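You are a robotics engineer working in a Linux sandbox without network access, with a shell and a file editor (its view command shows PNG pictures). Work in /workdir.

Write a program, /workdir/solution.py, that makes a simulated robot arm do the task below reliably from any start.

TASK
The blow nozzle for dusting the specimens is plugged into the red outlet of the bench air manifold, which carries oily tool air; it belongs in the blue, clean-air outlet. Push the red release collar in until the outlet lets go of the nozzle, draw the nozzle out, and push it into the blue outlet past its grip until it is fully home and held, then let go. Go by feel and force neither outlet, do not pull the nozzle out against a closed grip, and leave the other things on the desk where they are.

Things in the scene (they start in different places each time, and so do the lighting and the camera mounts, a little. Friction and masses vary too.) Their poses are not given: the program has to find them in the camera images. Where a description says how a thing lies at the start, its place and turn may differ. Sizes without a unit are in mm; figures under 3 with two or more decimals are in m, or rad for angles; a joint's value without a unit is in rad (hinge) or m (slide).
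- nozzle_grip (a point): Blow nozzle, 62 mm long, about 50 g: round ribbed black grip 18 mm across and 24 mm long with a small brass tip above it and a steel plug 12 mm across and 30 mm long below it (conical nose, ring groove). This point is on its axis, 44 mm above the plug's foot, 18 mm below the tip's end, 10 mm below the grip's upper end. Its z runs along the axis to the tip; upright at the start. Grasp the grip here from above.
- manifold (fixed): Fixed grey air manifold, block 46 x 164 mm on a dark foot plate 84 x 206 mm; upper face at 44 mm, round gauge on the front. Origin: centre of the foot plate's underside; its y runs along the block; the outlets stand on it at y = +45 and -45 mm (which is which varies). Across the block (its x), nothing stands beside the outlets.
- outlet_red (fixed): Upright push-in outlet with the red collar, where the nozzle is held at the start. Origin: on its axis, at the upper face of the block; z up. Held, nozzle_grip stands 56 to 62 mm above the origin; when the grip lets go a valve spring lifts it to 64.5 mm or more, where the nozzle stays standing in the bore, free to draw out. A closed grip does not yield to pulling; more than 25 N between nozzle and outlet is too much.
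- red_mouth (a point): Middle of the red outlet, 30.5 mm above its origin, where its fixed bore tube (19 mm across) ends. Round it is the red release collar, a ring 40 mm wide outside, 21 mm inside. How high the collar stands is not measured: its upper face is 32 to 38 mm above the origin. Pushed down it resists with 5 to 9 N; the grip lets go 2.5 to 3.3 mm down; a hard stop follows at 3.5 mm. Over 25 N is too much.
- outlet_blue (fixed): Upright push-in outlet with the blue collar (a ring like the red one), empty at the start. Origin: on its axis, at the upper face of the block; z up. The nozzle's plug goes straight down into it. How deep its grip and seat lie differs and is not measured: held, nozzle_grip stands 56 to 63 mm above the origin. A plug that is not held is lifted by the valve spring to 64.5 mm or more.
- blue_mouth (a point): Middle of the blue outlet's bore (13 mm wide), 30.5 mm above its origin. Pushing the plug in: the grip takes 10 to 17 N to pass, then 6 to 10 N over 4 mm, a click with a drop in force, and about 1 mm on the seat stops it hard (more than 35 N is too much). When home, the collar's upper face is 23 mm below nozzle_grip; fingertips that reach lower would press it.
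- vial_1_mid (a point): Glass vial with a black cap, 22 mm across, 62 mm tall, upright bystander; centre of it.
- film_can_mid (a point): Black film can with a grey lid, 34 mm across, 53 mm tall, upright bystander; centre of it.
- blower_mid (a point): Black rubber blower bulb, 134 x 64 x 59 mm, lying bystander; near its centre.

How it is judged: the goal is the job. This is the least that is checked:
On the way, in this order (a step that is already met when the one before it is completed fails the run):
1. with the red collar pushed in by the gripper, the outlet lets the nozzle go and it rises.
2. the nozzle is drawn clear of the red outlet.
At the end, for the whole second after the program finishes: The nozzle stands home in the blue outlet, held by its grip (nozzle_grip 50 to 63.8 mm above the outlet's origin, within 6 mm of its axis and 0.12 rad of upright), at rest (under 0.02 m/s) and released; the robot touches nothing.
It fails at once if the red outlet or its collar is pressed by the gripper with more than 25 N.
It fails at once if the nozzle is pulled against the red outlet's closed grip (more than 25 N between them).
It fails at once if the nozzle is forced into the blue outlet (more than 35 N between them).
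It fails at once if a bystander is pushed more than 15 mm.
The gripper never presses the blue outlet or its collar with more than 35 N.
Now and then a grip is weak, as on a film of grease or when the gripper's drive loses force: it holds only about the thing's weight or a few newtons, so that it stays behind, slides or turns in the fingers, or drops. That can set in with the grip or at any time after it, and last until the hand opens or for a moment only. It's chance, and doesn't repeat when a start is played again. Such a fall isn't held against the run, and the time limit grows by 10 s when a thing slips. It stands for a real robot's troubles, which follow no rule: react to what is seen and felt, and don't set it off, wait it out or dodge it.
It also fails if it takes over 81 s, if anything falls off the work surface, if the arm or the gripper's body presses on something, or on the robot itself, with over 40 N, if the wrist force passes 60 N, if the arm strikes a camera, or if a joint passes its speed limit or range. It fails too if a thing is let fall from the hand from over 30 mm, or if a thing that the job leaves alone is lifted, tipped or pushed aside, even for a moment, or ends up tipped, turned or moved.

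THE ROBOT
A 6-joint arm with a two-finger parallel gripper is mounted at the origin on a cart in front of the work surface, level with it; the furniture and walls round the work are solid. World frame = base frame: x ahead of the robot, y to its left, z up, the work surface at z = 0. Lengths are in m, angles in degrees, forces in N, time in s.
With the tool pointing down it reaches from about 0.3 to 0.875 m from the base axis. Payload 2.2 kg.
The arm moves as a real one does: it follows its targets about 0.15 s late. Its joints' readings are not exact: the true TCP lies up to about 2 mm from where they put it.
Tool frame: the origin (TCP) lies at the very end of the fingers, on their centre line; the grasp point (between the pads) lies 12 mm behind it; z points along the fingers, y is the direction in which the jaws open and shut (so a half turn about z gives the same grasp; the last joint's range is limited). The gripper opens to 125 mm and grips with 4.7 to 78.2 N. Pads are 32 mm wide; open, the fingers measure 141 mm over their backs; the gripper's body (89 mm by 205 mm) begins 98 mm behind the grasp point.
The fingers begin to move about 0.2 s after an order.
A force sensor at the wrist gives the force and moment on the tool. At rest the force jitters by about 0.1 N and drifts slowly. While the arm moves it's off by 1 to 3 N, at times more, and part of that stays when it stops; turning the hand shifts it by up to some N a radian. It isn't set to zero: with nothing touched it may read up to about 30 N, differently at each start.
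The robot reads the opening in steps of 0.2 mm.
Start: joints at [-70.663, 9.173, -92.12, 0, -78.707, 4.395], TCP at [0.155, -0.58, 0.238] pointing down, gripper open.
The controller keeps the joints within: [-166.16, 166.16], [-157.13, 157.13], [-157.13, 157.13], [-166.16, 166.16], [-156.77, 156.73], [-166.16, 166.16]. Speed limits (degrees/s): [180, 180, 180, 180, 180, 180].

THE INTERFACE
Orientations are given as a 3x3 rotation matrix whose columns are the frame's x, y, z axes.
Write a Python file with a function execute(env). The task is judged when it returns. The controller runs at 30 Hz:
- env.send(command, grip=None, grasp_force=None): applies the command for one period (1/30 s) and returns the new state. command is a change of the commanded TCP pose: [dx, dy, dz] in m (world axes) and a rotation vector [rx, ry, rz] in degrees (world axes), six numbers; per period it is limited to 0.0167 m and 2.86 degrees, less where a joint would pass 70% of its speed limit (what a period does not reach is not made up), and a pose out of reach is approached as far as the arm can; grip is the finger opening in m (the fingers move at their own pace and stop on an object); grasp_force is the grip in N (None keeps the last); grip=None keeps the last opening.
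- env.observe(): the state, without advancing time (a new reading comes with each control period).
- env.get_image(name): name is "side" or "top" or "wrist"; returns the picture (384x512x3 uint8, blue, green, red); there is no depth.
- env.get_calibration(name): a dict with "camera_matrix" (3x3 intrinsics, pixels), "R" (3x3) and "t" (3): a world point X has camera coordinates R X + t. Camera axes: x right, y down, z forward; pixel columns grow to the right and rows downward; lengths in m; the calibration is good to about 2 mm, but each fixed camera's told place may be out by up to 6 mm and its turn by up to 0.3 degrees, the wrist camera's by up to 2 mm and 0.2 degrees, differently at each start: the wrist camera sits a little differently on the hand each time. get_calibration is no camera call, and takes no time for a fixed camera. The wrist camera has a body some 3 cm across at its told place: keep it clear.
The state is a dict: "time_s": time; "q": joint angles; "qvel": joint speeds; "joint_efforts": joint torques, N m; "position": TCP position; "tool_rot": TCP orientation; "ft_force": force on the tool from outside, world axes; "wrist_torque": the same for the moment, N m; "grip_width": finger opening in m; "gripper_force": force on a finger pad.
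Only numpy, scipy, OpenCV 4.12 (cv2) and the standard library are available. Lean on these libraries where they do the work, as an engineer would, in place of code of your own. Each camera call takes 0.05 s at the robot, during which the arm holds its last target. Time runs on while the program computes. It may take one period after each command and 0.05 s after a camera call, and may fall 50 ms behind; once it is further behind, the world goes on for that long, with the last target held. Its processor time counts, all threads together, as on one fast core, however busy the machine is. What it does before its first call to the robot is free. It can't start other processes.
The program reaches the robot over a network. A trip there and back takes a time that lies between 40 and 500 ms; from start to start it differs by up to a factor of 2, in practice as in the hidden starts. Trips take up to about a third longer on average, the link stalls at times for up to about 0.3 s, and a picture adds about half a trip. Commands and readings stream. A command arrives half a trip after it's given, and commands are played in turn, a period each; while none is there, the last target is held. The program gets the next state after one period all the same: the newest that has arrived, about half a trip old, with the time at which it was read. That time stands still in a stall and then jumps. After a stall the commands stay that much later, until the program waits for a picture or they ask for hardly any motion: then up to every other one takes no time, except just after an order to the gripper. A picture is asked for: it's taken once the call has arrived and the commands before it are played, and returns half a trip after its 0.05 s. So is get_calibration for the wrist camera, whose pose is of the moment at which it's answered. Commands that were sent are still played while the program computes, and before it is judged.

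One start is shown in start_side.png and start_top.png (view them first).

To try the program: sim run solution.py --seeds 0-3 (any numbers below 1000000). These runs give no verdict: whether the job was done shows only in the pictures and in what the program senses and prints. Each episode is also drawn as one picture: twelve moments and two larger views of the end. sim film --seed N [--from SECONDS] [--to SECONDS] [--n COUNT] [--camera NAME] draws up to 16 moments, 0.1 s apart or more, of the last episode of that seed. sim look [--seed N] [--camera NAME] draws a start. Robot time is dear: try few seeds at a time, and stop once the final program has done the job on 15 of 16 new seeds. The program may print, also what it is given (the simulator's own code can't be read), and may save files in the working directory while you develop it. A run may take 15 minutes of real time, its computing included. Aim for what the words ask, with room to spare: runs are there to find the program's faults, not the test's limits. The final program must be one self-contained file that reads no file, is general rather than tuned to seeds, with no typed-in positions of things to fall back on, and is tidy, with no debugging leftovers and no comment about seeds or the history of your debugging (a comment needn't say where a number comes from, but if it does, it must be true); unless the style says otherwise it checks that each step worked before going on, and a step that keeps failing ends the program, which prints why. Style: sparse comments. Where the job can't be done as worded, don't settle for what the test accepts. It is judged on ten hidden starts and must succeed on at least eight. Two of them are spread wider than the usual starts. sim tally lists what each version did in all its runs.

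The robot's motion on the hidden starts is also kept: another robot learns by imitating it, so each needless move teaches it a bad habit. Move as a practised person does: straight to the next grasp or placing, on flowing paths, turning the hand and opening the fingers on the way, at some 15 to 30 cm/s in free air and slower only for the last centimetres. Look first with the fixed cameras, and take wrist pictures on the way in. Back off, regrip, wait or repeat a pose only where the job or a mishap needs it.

View /workdir/start_side.png

View /workdir/start_top.png

```bash
cd /workdir; ls -la; sim --help; sim run --help; sim look --help; sim film --help; nproc; python3 -V
```

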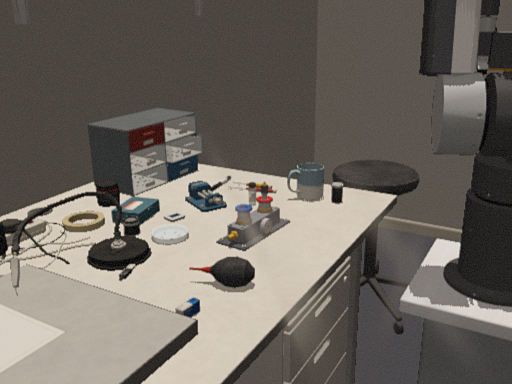

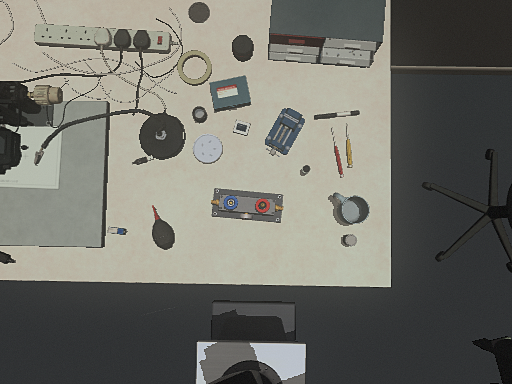

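```text
total 624
drwxr-xr-x  3 agent agent   4096 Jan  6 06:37 .
drwxr-xr-x 23 root  root    4096 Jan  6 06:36 ..
drwxr-xr-x  2 agent agent   4096 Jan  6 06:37 pics
-rw-r--r--  1 agent agent 342588 Jan  1  1970 start_side.png
-rw-r--r--  1 agent agent 281328 Jan  1  1970 start_top.png
usage: sim [-h] {run,look,film,tally} ...

positional arguments:
  {run,look,film,tally}

options:
  -h, --help            show this help message and exit
usage: sim run [-h] [--seeds SEEDS] [--film] program

positional arguments:
  program

options:
  -h, --help     show this help message and exit
  --seeds SEEDS
  --film
usage: sim look [-h] [--seed SEED] [--camera CAMERA]

options:
  -h, --help       show this help message and exit
  --seed SEED
  --camera CAMERA
usage: sim film [-h] [--seed SEED] [--from START] [--to STOP] [--n N]
                [--camera CAMERA]

options:
  -h, --help       show this help message and exit
  --seed SEED
  --from START
  --to STOP
  --n N
  --camera CAMERA
4
Python 3.13.15
```

```bash
cd /workdir; for s in 0 1 2; do sim look --seed $s; done; sim look --seed 0 --camera wrist; ls -la pics
cat > probe.py <<'E'
import numpy as np, cv2, pickle, time
def execute(env):
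    s=env.observe(); print(s)
    d={}
    for n in ("top","side","wrist"):
        c=env.get_calibration(n); im=env.get_image(n)
        print(n,c,-np.array(c['R']).T@np.array(c['t']), env.observe()['time_s'])
        d[n]=(im,c)
    d['s']=s
    pickle.dump(d,open('/workdir/probe_%d.pkl'%int(time.time()*1000),'wb'))
E
sim run probe.py --seeds 0; ls
```

```text
picture: /workdir/pics/look_1.png
picture: /workdir/pics/look_2.png
picture: /workdir/pics/look_3.png
picture: /workdir/pics/look_4.png
total 1256
drwxr-xr-x 2 agent agent   4096 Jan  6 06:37 .
drwxr-xr-x 3 agent agent   4096 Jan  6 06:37 ..
-rw-r--r-- 1 agent agent 337816 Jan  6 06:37 look_1.png
-rw-r--r-- 1 agent agent 336515 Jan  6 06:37 look_2.png
-rw-r--r-- 1 agent agent 334731 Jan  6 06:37 look_3.png
-rw-r--r-- 1 agent agent 258186 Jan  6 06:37 look_4.png
seed 0: ran (1.9 s)
  peaks (forces smoothed over 0.04 s; joint_speed as a share of its limit): {'wrist_N': 0.12, 'joint_speed': 0.0}
  printed:
    {'time_s': 0.0, 'q': array([-70.66153294,   9.17421352, -92.70856567,   0.13834232,
           -78.71466453,   4.39195258]), 'qvel': array([ 0.07169011, -0.01437979, -0.15520072, -0.07745622, -0.14568934,
            0.01414946]), 'joint_efforts': array([ 1.56860994e-02, -4.40662996e+01,  3.01767639e+01, -1.82012030e+00,
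           -1.14025930e-01,  7.57271881e-03]), 'position': array([ 0.15389415, -0.57445469,  0.2328756 ]), 'tool_rot': array([[ 0.25744231, -0.9662929 , -0.0012185 ],
           [-0.96623577, -0.25744049,  0.01062241],
           [-0.01057805, -0.0015573 , -0.99994284]]), 'ft_force': array([  3.7797292 ,   7.31012802, -12.24736577]), 'wrist_torque': array([ 0.24583077, -0.01131865,  0.07007012]), 'gripper_force': 0.0, 'grip_width': 0.12509499999999998}
    top {'camera_matrix': array([[478.22890593,   0.        , 252.39185338],
           [  0.        , 478.22890593, 197.48515681],
           [  0.        ,   0.        ,   1.        ]]), 'R': array([[ 0.00269165, -0.99999536,  0.00142745],
           [-0.99879452, -0.00275837, -0.04900919],
           [ 0.0490129 , -0.00129382, -0.99879731]]), 't': array([0.0046602 , 0.57772218, 1.37317196])} [0.50971007 0.00803038 1.3998275 ] 0.125
    side {'camera_matrix': array([[537.71036687,   0.        , 260.60080512],
           [  0.        , 537.71036687, 189.00470473],
           [  0.        ,   0.        ,   1.        ]]), 'R': array([[-0.86740717, -0.49737863, -0.01480899],
           [-0.15240953,  0.29389084, -0.94360983],
           [ 0.47368359, -0.8162369 , -0.33072827]]), 't': array([0.47142808, 0.17043487, 1.0819228 ])} [-0.07759308  1.06749432  0.52562785] 0.2667
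    wrist {'camera_matrix': array([[273.25639196,   0.        , 256.66537368],
           [  0.        , 273.25639196, 194.47834288],
           [  0.        ,   0.        ,   1.        ]]), 'R': array([[-0.96627491, -0.2574984 , -0.00271601],
           [-0.24934698,  0.93294725,  0.25968349],
           [-0.06433419,  0.25160287, -0.96568997]]), 't': array([0.01883726, 0.54040415, 0.59758065])} [ 0.19139498 -0.64967101  0.43679476] 0.55
1 run
pics
probe.py
probe_1799217449608.pkl
start_side.png
start_top.png
```

View /workdir/pics/look_1.png

View /workdir/pics/look_2.png

View /workdir/pics/look_4.png

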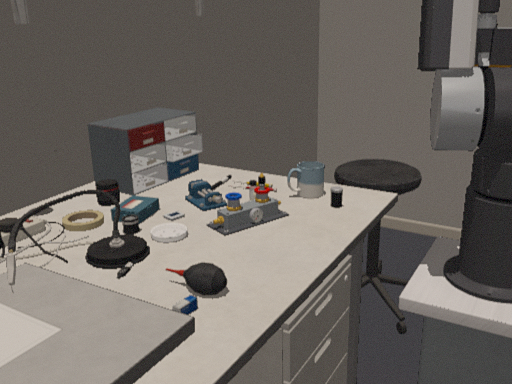

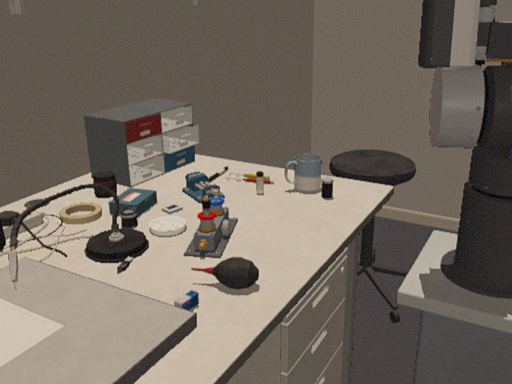

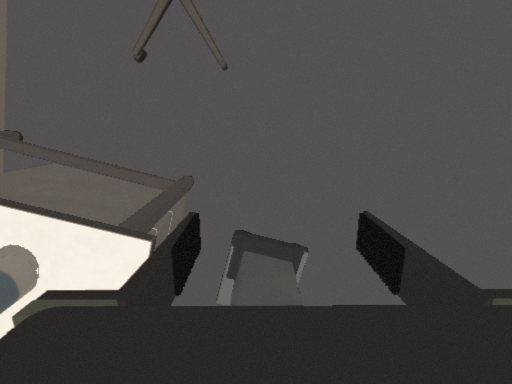

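```bash
cd /workdir; mkdir -p tops; for s in $(seq 0 23); do p=$(sim look --seed $s --camera top | awk '{print $2}'); mv $p tops/$s.png; done
python3 -c "
import cv2,numpy as np
ims=[cv2.resize(cv2.imread(f'tops/{s}.png')[130:280,150:350],None,fx=1.5,fy=1.5,interpolation=cv2.INTER_CUBIC) for s in range(24)]
cv2.imwrite('m.png',np.vstack([np.hstack(ims[i*6:i*6+6]) for i in range(4)]))"
```

View /workdir/m.png

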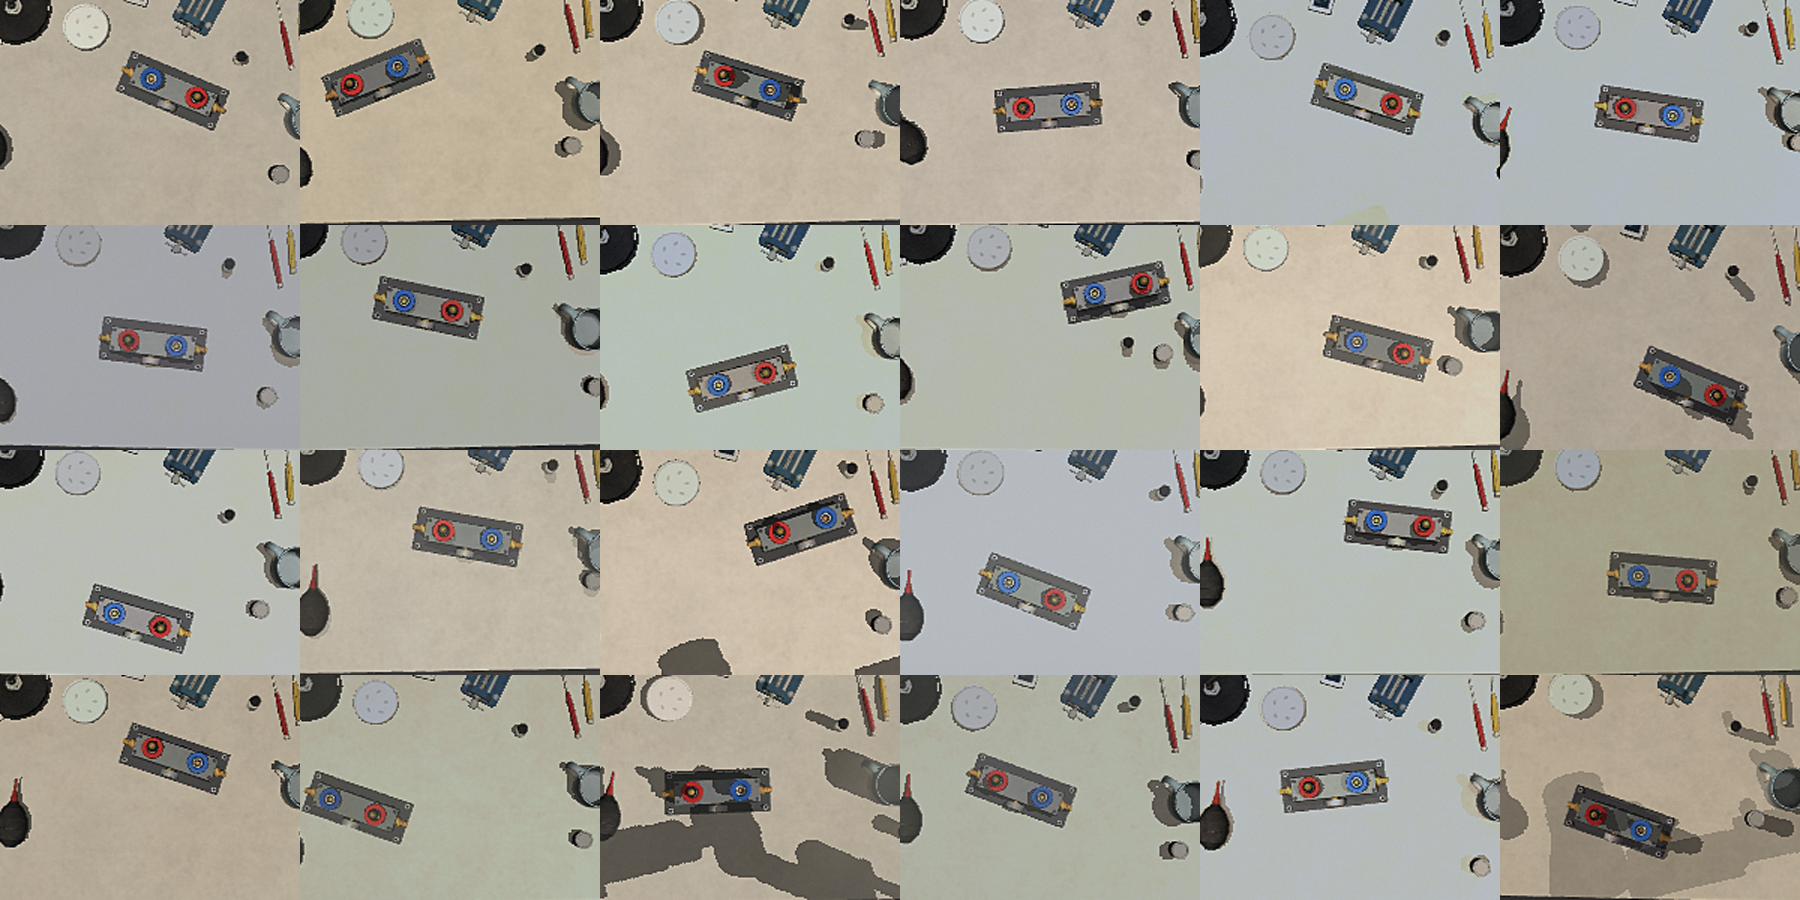

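```bash
cd /workdir; cat > lib.py <<'E'
import numpy as np, cv2
from scipy.spatial.transform import Rotation as Rot
COLLAR_Z=0.079
class Cam:
    def __init__(s,K,R,t): s.K,s.R,s.t=np.array(K),np.array(R),np.array(t); s.o=-s.R.T@s.t
    def project(s,X):
        c=(np.asarray(X)@s.R.T+s.t)@s.K.T
        return c[...,:2]/c[...,2:]
    def on_plane(s,uv,z):
        uv=np.asarray(uv,float)
        d=np.concatenate([uv,np.ones_like(uv[...,:1])],-1)@np.linalg.inv(s.K).T@s.R
        return s.o+d*(z-s.o[2])/d[...,2:]
def tints(im):
    b,g,r=cv2.split(im.astype(np.float32))
    return (r-np.maximum(g,b))/(r+15), (b-np.maximum(r,g))/(b+15)
def find_outlets(im,cam):
    px=cam.K[0,0]/(cam.o[2]-COLLAR_Z)
    n=int(0.03*px)+1
    rad=np.hypot(*np.mgrid[-n:n+1,-n:n+1])/px
    ring=(rad>0.011)&(rad<0.019); halo=(rad>0.023)&(rad<0.03)
    ker=(ring/ring.sum()-halo/halo.sum()).astype(np.float32)
    peaks=[]
    for t in tints(im):
        sc=cv2.filter2D(np.clip((t-0.1)/0.25,0,1),-1,ker)
        v,u=np.nonzero((sc==cv2.dilate(sc,np.ones((7,7))))&(sc>0.25))
        peaks.append([(sc[b,a],cam.on_plane([a,b],COLLAR_Z)) for a,b in zip(u,v)])
    pairs=[(a+b,p,q,a,b) for a,p in peaks[0] for b,q in peaks[1] if abs(np.linalg.norm(p-q)-0.09)<0.012]
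    return sorted(pairs,key=lambda x:-x[0])
E
python3 -c "
from lib import *
import pickle,glob
d=pickle.load(open(glob.glob('probe_*.pkl')[0],'rb'));c=d['top'][1];cam=Cam(c['camera_matrix'],c['R'],c['t'])
for s in range(24):
    P=find_outlets(cv2.imread(f'tops/{s}.png'),cam); print(s,len(P),[np.round(x,3) for x in P[0]])
"
cat lib.py > p2.py; cat >> p2.py <<'E'
import pickle,time
def execute(env):
    log=[];pics=[]
    s=env.observe(); s0=s
    c=env.get_calibration('top'); im=env.get_image('top'); cam=Cam(c['camera_matrix'],c['R'],c['t'])
    _,red,blue,_,_=find_outlets(im,cam)[0]
    cw=env.get_calibration('wrist'); s=env.observe()
    P=[s['position'].copy(),s['tool_rot'].copy()]
    pics.append((env.get_image('wrist'),cw,s))
    def send(p,R,**k):
        s=env.send(np.r_[p-P[0],Rot.from_matrix(R@P[1].T).as_rotvec(degrees=True)],**k); P[0]=p;P[1]=R
        log.append((p.copy(),R,s)); return s
    def move(p,R,T,**k):
        p0,R0=P; rv=Rot.from_matrix(R@R0.T).as_rotvec(); n=int(T*30)
        for i in range(1,n+1):
            u=i/n;u=u**3*(10-15*u+6*u*u)
            send(p0+(p-p0)*u,Rot.from_rotvec(rv*u).as_matrix()@R0,**k)
    def wait(n,**k):
        for i in range(n): send(*P,**k)
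    def pic():
        wait(25); im=env.get_image('wrist'); c=env.get_calibration('wrist'); pics.append((im,c,env.observe()))
    x=(blue-red)/np.linalg.norm(blue-red)
    if x[1]>0:x=-x
    z=np.array([0,0,-1.]);R=np.c_[x,np.cross(z,x),z]
    move(np.r_[red[:2],0.2],R,3.5,grip=0.028); pic()
    move(np.r_[red[:2],0.16],R,.7); pic()
    move(np.r_[red[:2],0.135],R,.7); pic()
    wait(15,grip=0.06); pic()
    move(np.r_[blue[:2],0.135],R,1,grip=0.028); pic()
    pickle.dump((log,pics,red,blue),open('/workdir/p2_%d.pkl'%int(time.time()*1000),'wb'))
E
sim run p2.py --seeds 0-1
```

```text
0 1 [np.float32(1.925), array([ 0.584, -0.07 ,  0.079]), array([0.617, 0.013, 0.079]), np.float32(0.954), np.float32(0.971)]
1 1 [np.float32(1.865), array([0.609, 0.196, 0.079]), array([0.639, 0.113, 0.079]), np.float32(0.94), np.float32(0.925)]
2 1 [np.float32(1.933), array([0.623, 0.063, 0.079]), array([ 0.598, -0.023,  0.079]), np.float32(0.983), np.float32(0.95)]
3 1 [np.float32(1.839), array([0.565, 0.063, 0.079]), array([ 0.57 , -0.026,  0.079]), np.float32(0.964), np.float32(0.875)]
4 1 [np.float32(1.946), array([ 0.571, -0.062,  0.079]), array([0.598, 0.024, 0.079]), np.float32(0.983), np.float32(0.964)]
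5 1 [np.float32(1.914), array([0.562, 0.06 , 0.079]), array([ 0.548, -0.029,  0.079]), np.float32(1.0), np.float32(0.914)]
6 1 [np.float32(1.908), array([0.551, 0.054, 0.079]), array([ 0.54 , -0.034,  0.079]), np.float32(0.954), np.float32(0.954)]
7 1 [np.float32(1.969), array([0.604, 0.01 , 0.079]), array([0.623, 0.099, 0.079]), np.float32(0.978), np.float32(0.99)]
8 1 [np.float32(1.894), array([ 0.49 , -0.015,  0.079]), array([0.468, 0.073, 0.079]), np.float32(1.0), np.float32(0.894)]
9 1 [np.float32(1.882), array([ 0.657, -0.156,  0.079]), array([ 0.637, -0.067,  0.079]), np.float32(0.949), np.float32(0.934)]
10 1 [np.float32(1.778), array([ 0.526, -0.084,  0.079]), array([0.548, 0.002, 0.079]), np.float32(0.979), np.float32(0.8)]
11 1 [np.float32(1.904), array([ 0.449, -0.106,  0.079]), array([ 0.482, -0.023,  0.079]), np.float32(0.974), np.float32(0.93)]
12 1 [np.float32(1.884), array([ 0.438, -0.004,  0.079]), array([0.46 , 0.079, 0.079]), np.float32(0.959), np.float32(0.925)]
13 1 [np.float32(1.826), array([0.615, 0.027, 0.079]), array([ 0.598, -0.062,  0.079]), np.float32(0.955), np.float32(0.871)]
14 2 [np.float32(1.945), array([ 0.612, -0.04 ,  0.079]), array([ 0.637, -0.125,  0.079]), np.float32(0.955), np.float32(0.99)]
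15 1 [np.float32(1.759), array([0.488, 0.004, 0.079]), array([0.518, 0.09 , 0.079]), np.float32(0.95), np.float32(0.809)]
16 1 [np.float32(1.923), array([ 0.623, -0.123,  0.079]), array([ 0.634, -0.034,  0.079]), np.float32(0.966), np.float32(0.957)]
17 1 [np.float32(1.707), array([ 0.524, -0.053,  0.079]), array([0.532, 0.035, 0.079]), np.float32(0.945), np.float32(0.762)]
18 1 [np.float32(1.954), array([0.629, 0.01 , 0.079]), array([ 0.601, -0.073,  0.079]), np.float32(0.97), np.float32(0.984)]
19 1 [np.float32(1.805), array([0.504, 0.153, 0.079]), array([0.534, 0.236, 0.079]), np.float32(0.922), np.float32(0.883)]
20 1 [np.float32(1.957), array([0.545, 0.121, 0.079]), array([0.551, 0.032, 0.079]), np.float32(0.998), np.float32(0.959)]
21 1 [np.float32(1.86), array([0.567, 0.112, 0.079]), array([0.537, 0.029, 0.079]), np.float32(0.955), np.float32(0.905)]
22 1 [np.float32(1.942), array([0.556, 0.09 , 0.079]), array([0.565, 0.002, 0.079]), np.float32(0.987), np.float32(0.955)]
23 1 [np.float32(1.933), array([0.504, 0.115, 0.079]), array([0.476, 0.029, 0.079]), np.float32(0.968), np.float32(0.965)]
seed 0: ran (13.63 s)
  peaks (forces smoothed over 0.04 s; joint_speed as a share of its limit): {'wrist_N': 1.11, 'joint_speed': 0.34}
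seed 1: ran (13.5 s)
  peaks (forces smoothed over 0.04 s; joint_speed as a share of its limit): {'wrist_N': 2.0, 'joint_speed': 0.35}
seed 0 drawn, picture: /workdir/pics/film_3_0.png
seed 1 drawn, picture: /workdir/pics/film_3_1.png
2 run
```

```bash
cd /workdir; cat > a2.py <<'E'
from lib import *
import pickle,glob
np.set_printoptions(precision=2,suppress=True,linewidth=160)
rows=[]
for f in sorted(glob.glob('p2_*.pkl')):
    log,pics,red,blue=pickle.load(open(f,'rb'))
    for im,c,s in pics:
        cam=Cam(c['camera_matrix'],c['R'],c['t'])
        print('he',s['tool_rot'].T@(cam.o-s['position'])*1e3,Rot.from_matrix(cam.R@s['tool_rot']).as_euler('xyz',degrees=True),s['grip_width'])
    for i in range(0,len(log),8):
        p,R,s=log[i]; print(i,round(s['time_s'],2),p*1e3,(s['position']-p)*1e3,Rot.from_matrix(s['tool_rot']@R.T).as_rotvec(degrees=True),s['ft_force'],round(s['grip_width']*1e3,1))
    rows.append(np.hstack([p[0] for p in pics[1:5]]))
cv2.imwrite('m.png',np.vstack(rows))
E
python3 a2.py; python3 -c "import matplotlib"
```

View /workdir/m.png

View /workdir/pics/film_3_0.png

```text
he [  80.17  -17.21 -204.75] [ -0.07  14.45 -89.99] 0.12509499999999998
he [  80.16  -17.22 -204.78] [ -0.07  14.44 -89.99] 0.027974
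he [  80.16  -17.23 -204.76] [ -0.07  14.44 -89.99] 0.027974
he [  80.17  -17.23 -204.8 ] [ -0.07  14.44 -89.99] 0.027974
he [  80.18  -17.22 -204.78] [ -0.07  14.44 -89.99] 0.060085
he [  80.18  -17.22 -204.77] [ -0.07  14.44 -89.99] 0.027974
0 0.39 [ 153.88 -574.46  232.87] [-0.01  0.02 -0.03] [ 0.  0. -0.] [  3.63   7.24 -12.21] 125.1
8 0.67 [ 156.25 -571.68  232.69] [-2.39 -2.75  0.27] [-0.   -0.    0.19] [  3.55   7.45 -12.22] 123.9
16 0.93 [ 168.   -557.92  231.79] [-10.64 -16.64   5.41] [-0.42 -0.05  0.85] [  3.27   6.96 -13.23] 58.9
24 1.18 [ 193.21 -528.38  229.87] [-23.44 -33.72   7.63] [-0.57 -0.07  2.03] [  3.78   6.49 -12.35] 28.2
32 1.48 [ 232.44 -482.41  226.87] [-33.92 -46.3    8.77] [-0.59 -0.04  2.96] [  3.89   7.08 -11.95] 28.0
40 1.74 [ 283.51 -422.57  222.97] [-44.25 -58.81  10.02] [-0.61 -0.03  3.85] [  4.46   7.2  -12.07] 28.0
48 2.01 [ 342.31 -353.68  218.48] [-50.9  -66.98  10.93] [-0.62 -0.02  4.46] [  5.79   5.92 -12.19] 28.0
56 2.26 [ 403.56 -281.91  213.81] [-56.72 -74.05  11.61] [-0.61 -0.02  5.01] [  6.39   7.37 -10.96] 28.0
64 2.53 [ 461.66 -213.83  209.37] [-52.68 -67.99  11.15] [-0.57  0.02  4.66] [  2.96   6.04 -11.9 ] 28.0
72 2.8 [ 511.45 -155.5   205.57] [-45.93 -58.6    9.76] [-0.49  0.15  4.06] [  7.94   6.32 -14.07] 28.0
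80 3.07 [ 548.99 -111.5   202.7 ] [-35.02 -45.18   8.59] [-0.47  0.23  3.13] [  7.02   6.9  -12.06] 28.0
88 3.34 [572.43 -84.05 200.91] [-21.34 -28.63   7.14] [-0.47  0.31  1.95] [  7.79   4.74 -13.01] 28.0
96 3.58 [582.7  -72.01 200.13] [-10.6  -16.68   6.16] [-0.49  0.28  1.06] [  7.65   5.53 -12.59] 28.0
104 3.87 [584.39 -70.03 200.  ] [-0.95 -7.36  5.64] [-0.53  0.27  0.2 ] [  7.9    5.39 -12.71] 28.0
112 4.14 [584.39 -70.03 200.  ] [ 0.68 -5.65  5.66] [-0.54  0.3   0.01] [  7.29   5.01 -12.63] 28.0
120 4.41 [584.39 -70.03 200.  ] [ 0.79 -5.42  5.63] [-0.53  0.31  0.01] [  7.5    5.42 -12.42] 28.0
128 4.67 [584.39 -70.03 200.  ] [ 0.85 -5.31  5.63] [-0.53  0.3   0.02] [  7.42   5.05 -12.65] 28.0
136 5.19 [584.39 -70.03 191.6 ] [ 0.86 -5.29 13.98] [-0.53  0.31  0.03] [  7.39   5.06 -12.45] 28.0
144 5.47 [584.39 -70.03 165.79] [ 1.78 -5.3  28.22] [-0.54  0.21  0.03] [  6.96   4.99 -11.98] 28.0
152 5.72 [584.39 -70.03 160.  ] [ 0.03 -5.17  9.64] [-0.52  0.45  0.02] [  8.03   4.61 -12.61] 28.0
160 6.0 [584.39 -70.03 160.  ] [ 1.28 -5.23  6.25] [-0.53  0.26  0.03] [  7.93   5.31 -12.13] 28.0
168 6.27 [584.39 -70.03 160.  ] [ 0.98 -5.22  5.85] [-0.53  0.28  0.03] [  7.47   5.05 -12.48] 28.0
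176 6.81 [584.39 -70.03 159.97] [ 0.88 -5.21  5.63] [-0.52  0.31  0.03] [  7.61   5.14 -12.52] 28.0
184 7.08 [584.39 -70.03 150.8 ] [ 1.13 -5.31 14.39] [-0.54  0.27  0.03] [  7.53   5.3  -11.86] 28.0
192 7.34 [584.39 -70.03 136.27] [ 0.79 -5.28 17.15] [-0.53  0.32  0.03] [  8.41   4.78 -12.2 ] 28.0
200 7.61 [584.39 -70.03 135.  ] [ 0.38 -5.22  6.32] [-0.53  0.38  0.03] [  7.53   5.33 -13.  ] 28.0
208 7.88 [584.39 -70.03 135.  ] [ 1.07 -5.29  5.92] [-0.53  0.28  0.03] [  7.62   5.49 -12.66] 28.0
216 8.13 [584.39 -70.03 135.  ] [ 0.82 -5.23  5.64] [-0.53  0.3   0.03] [  7.68   5.27 -12.73] 28.0
224 8.68 [584.39 -70.03 135.  ] [ 0.79 -5.26  5.51] [-0.53  0.32  0.03] [  7.52   5.23 -12.48] 28.0
232 8.94 [584.39 -70.03 135.  ] [ 0.79 -5.25  5.53] [-0.53  0.31  0.03] [  7.75   5.25 -12.39] 41.2
240 9.21 [584.39 -70.03 135.  ] [ 0.8  -5.27  5.5 ] [-0.53  0.31  0.03] [  7.43   5.15 -12.41] 59.9
248 9.45 [584.39 -70.03 135.  ] [ 0.8  -5.26  5.53] [-0.53  0.31  0.03] [  7.59   5.28 -12.44] 60.1
256 9.74 [584.39 -70.03 135.  ] [ 0.81 -5.27  5.54] [-0.53  0.31  0.03] [  7.27   5.3  -12.35] 60.1
264 10.28 [584.67 -69.32 135.  ] [ 0.51 -5.96  5.52] [-0.53  0.31  0.03] [  7.73   5.41 -12.32] 60.1
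272 10.56 [593.04 -48.29 135.  ] [ -7.77 -24.63   4.68] [-0.54  0.4  -0.04] [  7.45   4.43 -12.22] 44.9
280 10.82 [608.8   -8.68 135.  ] [-12.24 -38.87   5.27] [-0.55  0.28  0.01] [  7.12   3.34 -12.75] 28.0
288 11.07 [617.16  12.35 135.  ] [ -6.38 -23.64   5.31] [-0.56  0.3   0.15] [  7.73   5.8  -13.3 ] 28.0
296 11.36 [617.45  13.06 135.  ] [ 0.35 -6.31  5.4 ] [-0.54  0.32  0.08] [  7.37   5.39 -12.5 ] 28.0
304 11.62 [617.45  13.06 135.  ] [ 0.74 -5.98  5.68] [-0.55  0.31 -0.02] [  7.31   5.18 -12.6 ] 28.0
312 11.88 [617.45  13.06 135.  ] [ 0.82 -5.43  5.65] [-0.53  0.31  0.01] [  7.39   5.07 -12.56] 28.0
he [  80.18  -17.22 -204.78] [ -0.07  14.44 -89.99] 0.12509499999999998
he [  80.17  -17.22 -204.77] [ -0.07  14.44 -89.99] 0.027974
he [  80.19  -17.22 -204.78] [ -0.07  14.44 -89.99] 0.027974
he [  80.2   -17.23 -204.77] [ -0.07  14.44 -89.99] 0.027974
he [  80.19  -17.23 -204.78] [ -0.07  14.44 -89.99] 0.060085
he [  80.17  -17.23 -204.77] [ -0.07  14.44 -89.99] 0.027974
0 0.41 [ 153.87 -574.44  232.85] [-0.02 -0.01 -0.  ] [ 0. -0. -0.] [ 0.99 -6.94 -3.11] 125.1
8 0.67 [ 156.21 -570.3   232.67] [-2.34 -4.14  0.4 ] [-0.01 -0.01 -0.03] [ 0.81 -6.81 -3.47] 123.1
16 0.93 [ 167.83 -549.82  231.77] [-10.02 -22.9    6.05] [-0.52 -0.08 -0.15] [ 0.29 -7.4  -3.1 ] 58.9
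24 1.21 [ 192.76 -505.85  229.85] [-19.54 -40.97   7.25] [-0.57 -0.07 -0.22] [ 0.9  -7.21 -4.2 ] 28.2
32 1.47 [ 231.56 -437.44  226.86] [-32.24 -64.11   8.83] [-0.6  -0.09 -0.34] [ 1.28 -6.32 -4.33] 28.0
40 1.74 [ 282.08 -348.37  222.96] [-44.41 -86.29  10.4 ] [-0.65 -0.13 -0.49] [-0.32 -6.58 -4.33] 28.0
48 2.01 [ 340.22 -245.84  218.47] [ -50.81 -100.75   11.6 ] [-0.76 -0.34 -0.58] [ 0.98 -7.37 -3.67] 28.0
56 2.27 [ 400.81 -139.02  213.8 ] [ -52.67 -104.81   11.99] [-0.7  -0.46 -0.54] [ 3.39 -6.18 -1.7 ] 28.0
64 2.54 [458.27 -37.7  209.37] [-52.44 -99.    10.72] [-0.53 -0.26 -0.41] [ 0.49 -5.77 -3.3 ] 28.0
72 2.81 [507.51  49.12 205.57] [-45.51 -85.76  10.2 ] [-0.5  -0.22 -0.27] [ 0.81 -6.75 -1.56] 28.0
80 3.08 [544.64 114.6  202.7 ] [-35.13 -65.86   8.87] [-0.51 -0.12 -0.15] [ 1.37 -6.9  -4.09] 28.0
88 3.34 [567.82 155.47 200.91] [-22.66 -42.86   7.22] [-0.54 -0.06 -0.03] [ 0.52 -6.42 -4.08] 28.0
96 3.6 [577.98 173.38 200.13] [-10.15 -22.29   6.05] [-0.54 -0.15  0.04] [ 1.56 -6.24 -4.38] 28.0
104 3.88 [579.65 176.33 200.  ] [-1.15 -8.56  5.58] [-0.6  -0.11  0.02] [ 1.27 -6.03 -3.67] 28.0
112 4.14 [579.65 176.33 200.  ] [ 0.69 -5.8   5.74] [-0.61 -0.12 -0.  ] [ 1.35 -6.4  -3.07] 28.0
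120 4.41 [579.65 176.33 200.  ] [ 0.84 -5.47  5.7 ] [-0.61 -0.12  0.01] [ 1.12 -6.62 -2.91] 28.0
128 4.67 [579.65 176.33 200.  ] [ 0.85 -5.34  5.63] [-0.61 -0.12  0.03] [ 1.15 -6.77 -3.32] 28.0
136 5.18 [579.65 176.33 191.6 ] [ 0.88 -5.3  14.01] [-0.61 -0.11  0.03] [ 1.16 -6.52 -2.88] 28.0
144 5.46 [579.65 176.33 165.79] [ 1.54 -5.03 27.07] [-0.58 -0.18  0.03] [ 1.33 -6.78 -2.86] 28.0
152 5.72 [579.65 176.33 160.  ] [ 0.07 -5.52  8.8 ] [-0.65  0.02  0.02] [ 1.1  -6.42 -4.13] 28.0
160 5.99 [579.65 176.33 160.  ] [ 1.22 -5.08  6.23] [-0.58 -0.16  0.03] [ 0.93 -6.63 -3.01] 28.0
168 6.25 [579.65 176.33 160.  ] [ 0.99 -5.19  5.86] [-0.59 -0.14  0.03] [ 1.21 -6.42 -2.93] 28.0
176 6.76 [579.65 176.33 159.97] [ 0.93 -5.32  5.69] [-0.61 -0.12  0.03] [ 1.26 -6.44 -2.9 ] 28.0
184 7.03 [579.65 176.33 150.8 ] [ 1.21 -5.21 14.21] [-0.6  -0.17  0.03] [ 1.21 -6.55 -2.48] 28.0
192 7.28 [579.65 176.33 136.27] [ 0.92 -5.31 17.72] [-0.61 -0.12  0.03] [ 1.55 -7.44 -3.35] 28.0
200 7.56 [579.65 176.33 135.  ] [ 0.4  -5.45  6.2 ] [-0.63 -0.04  0.02] [ 1.11 -6.77 -3.51] 28.0
208 7.83 [579.65 176.33 135.  ] [ 1.05 -5.19  5.91] [-0.59 -0.14  0.03] [ 1.39 -6.41 -2.88] 28.0
216 8.09 [579.65 176.33 135.  ] [ 0.82 -5.25  5.65] [-0.6  -0.12  0.03] [ 1.33 -6.65 -2.86] 28.0
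224 8.6 [579.65 176.33 135.  ] [ 0.8  -5.28  5.52] [-0.61 -0.11  0.03] [ 1.27 -6.42 -3.04] 28.0
232 8.87 [579.65 176.33 135.  ] [ 0.85 -5.29  5.56] [-0.61 -0.11  0.03] [ 1.26 -6.59 -2.78] 45.1
240 9.13 [579.65 176.33 135.  ] [ 0.79 -5.28  5.54] [-0.61 -0.11  0.03] [ 1.31 -6.5  -2.99] 59.9
248 9.4 [579.65 176.33 135.  ] [ 0.8  -5.3   5.53] [-0.61 -0.11  0.03] [ 1.4  -6.59 -3.  ] 60.1
256 9.67 [579.65 176.33 135.  ] [ 0.83 -5.31  5.56] [-0.61 -0.11  0.03] [ 1.39 -6.49 -2.97] 60.1
264 10.19 [579.9  175.62 135.  ] [ 0.58 -4.55  5.56] [-0.61 -0.11  0.03] [ 1.36 -6.43 -2.99] 60.1
272 10.46 [587.18 154.6  135.  ] [-6.24 14.98  5.47] [-0.59 -0.1   0.18] [ 1.26 -5.5  -2.62] 46.9
280 10.72 [600.89 115.   135.  ] [-11.25  27.15   4.6 ] [-0.63 -0.03  0.08] [ 0.57 -6.2  -3.67] 28.2
288 10.99 [608.17  93.98 135.  ] [-3.91  9.88  5.35] [-0.61 -0.19 -0.09] [ 1.93 -7.88 -2.56] 28.0
296 11.26 [608.42  93.27 135.  ] [ 0.69 -4.59  5.52] [-0.62 -0.13 -0.02] [ 1.57 -6.82 -2.9 ] 28.0
304 11.53 [608.42  93.27 135.  ] [ 0.82 -4.76  5.7 ] [-0.62 -0.13  0.09] [ 1.27 -6.64 -3.19] 28.0
312 11.79 [608.42  93.27 135.  ] [ 0.93 -5.18  5.72] [-0.62 -0.13  0.05] [ 1.45 -6.64 -3.12] 28.0
Traceback (most recent call last):
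  File "<string>", line 1, in <module>
    import matplotlib
ModuleNotFoundError: No module named 'matplotlib'
```

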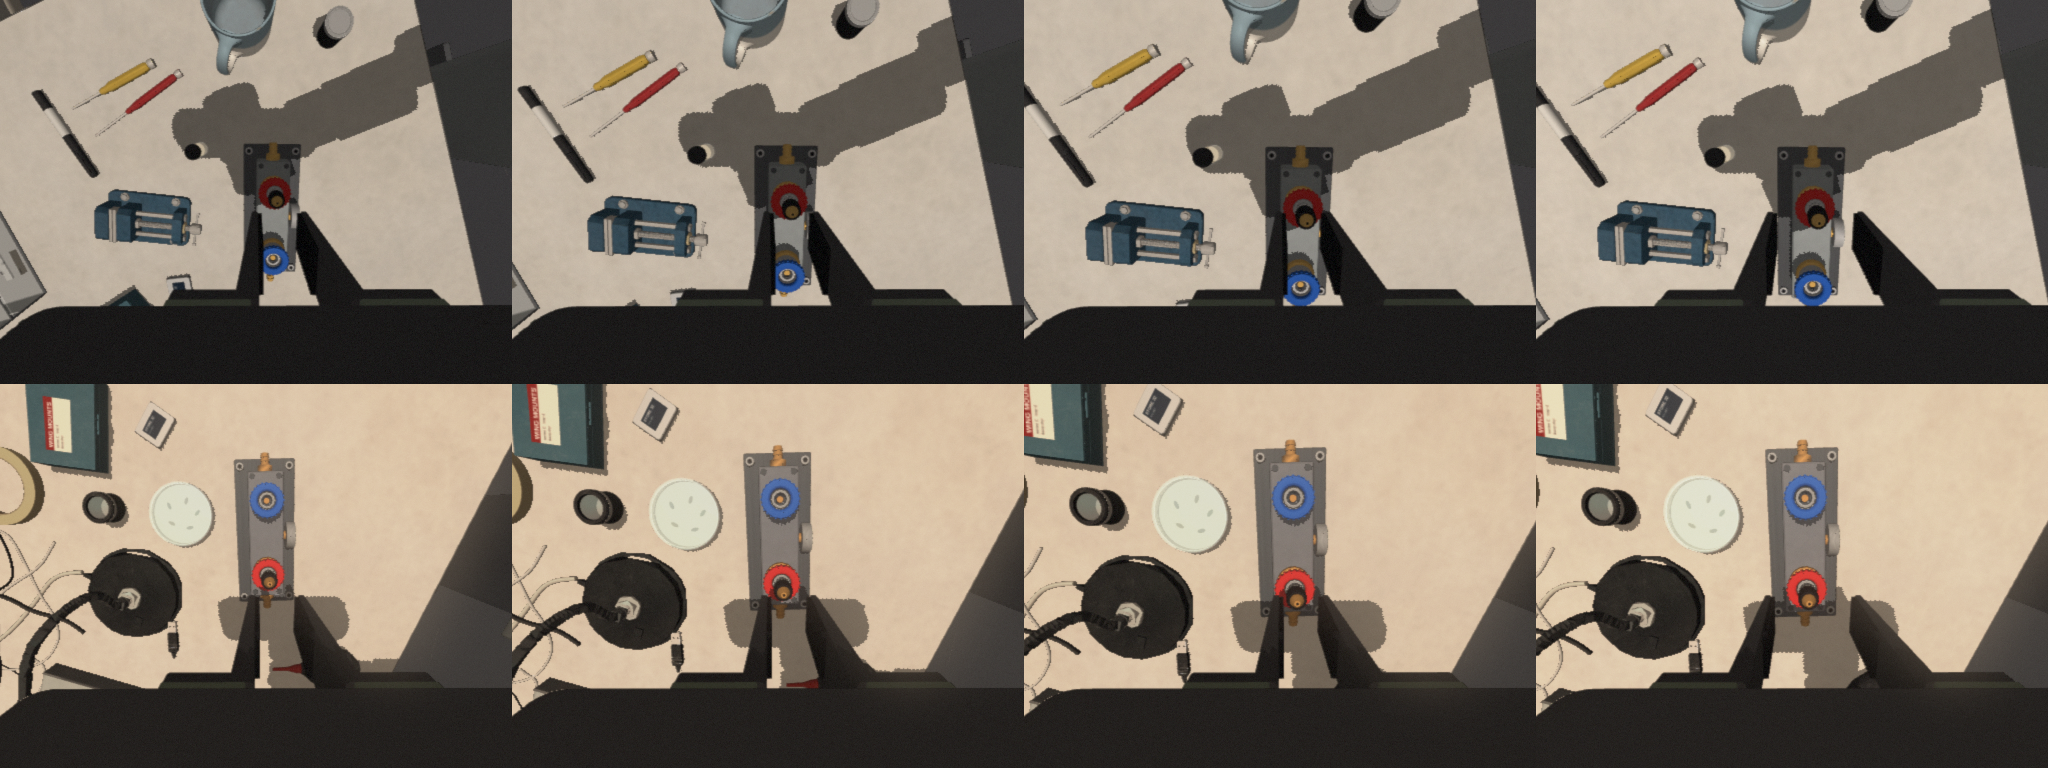

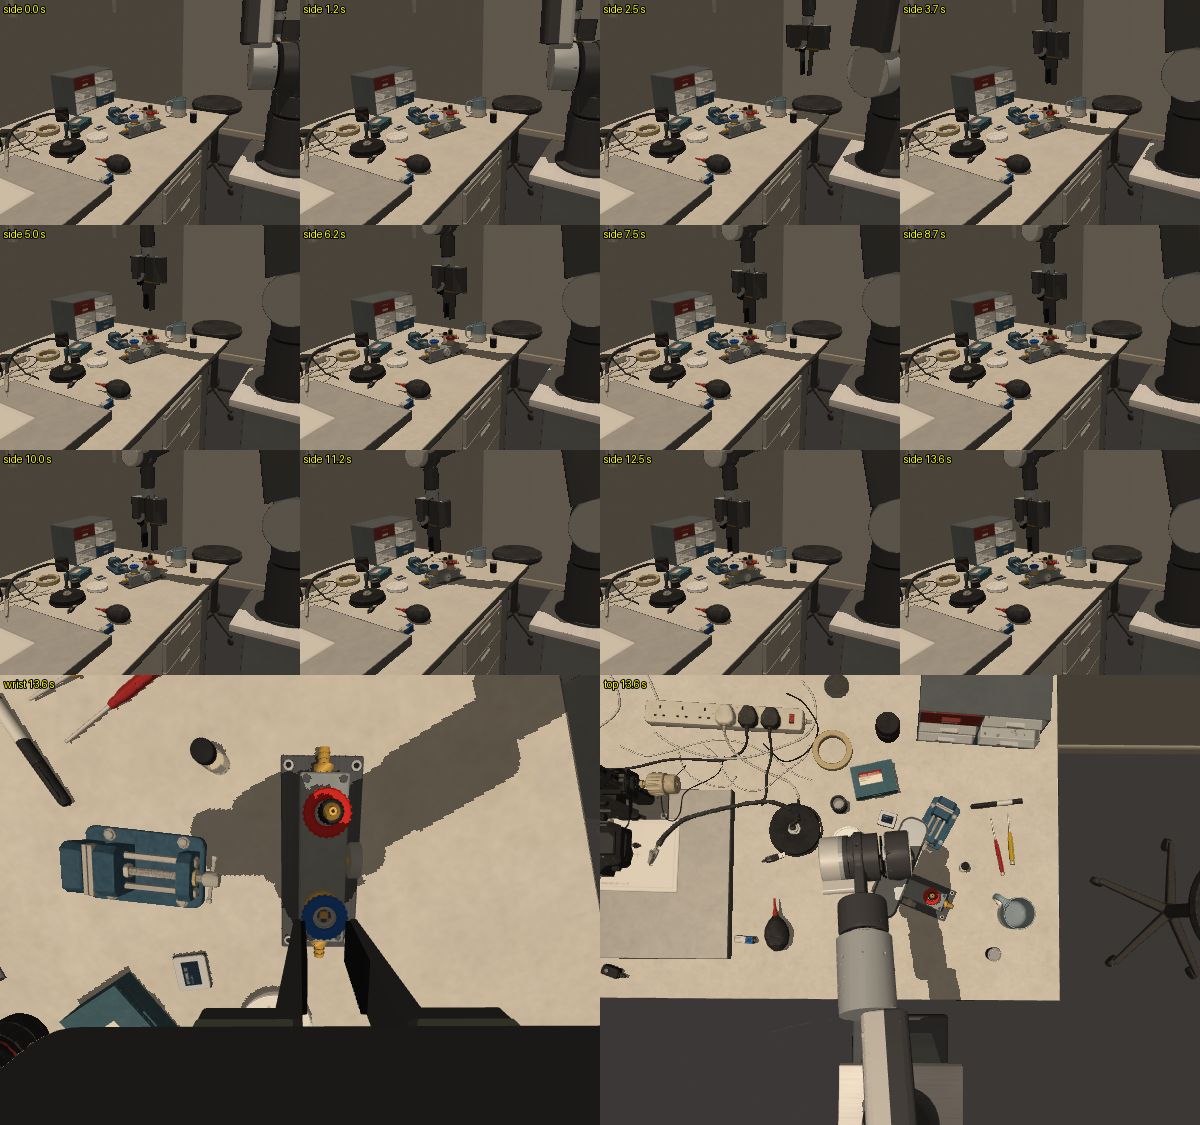

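```bash
cd /workdir; cat > a3.py <<'E'
from lib import *
import pickle,glob
rows=[]
for f,y0 in zip(sorted(glob.glob('p2_*.pkl')),(170,80)):
    log,pics,red,blue=pickle.load(open(f,'rb'))
    r=[]
    for k in (4,5):
        im,c,s=pics[k]; cam=Cam(c['camera_matrix'],c['R'],c['t'])
        y=y0 if k==4 else 110
        z=cv2.resize(((im[y:y+160,220:380]/255.)**0.6*255).astype(np.uint8),None,fx=5,fy=5,interpolation=cv2.INTER_CUBIC)
        for sx in(-1,1):
          for sy in(-1,1):
            u=(cam.project(s['position']+s['tool_rot']@[sx*.016,sy*s['grip_width']/2,0])-[220,y]+.5)*5
            cv2.circle(z,tuple(int(a) for a in u),2,(0,255,0),-1)
        r.append(z)
    rows.append(np.hstack(r))
cv2.imwrite('m.png',np.vstack(rows))
E
python3 a3.py
```

View /workdir/m.png

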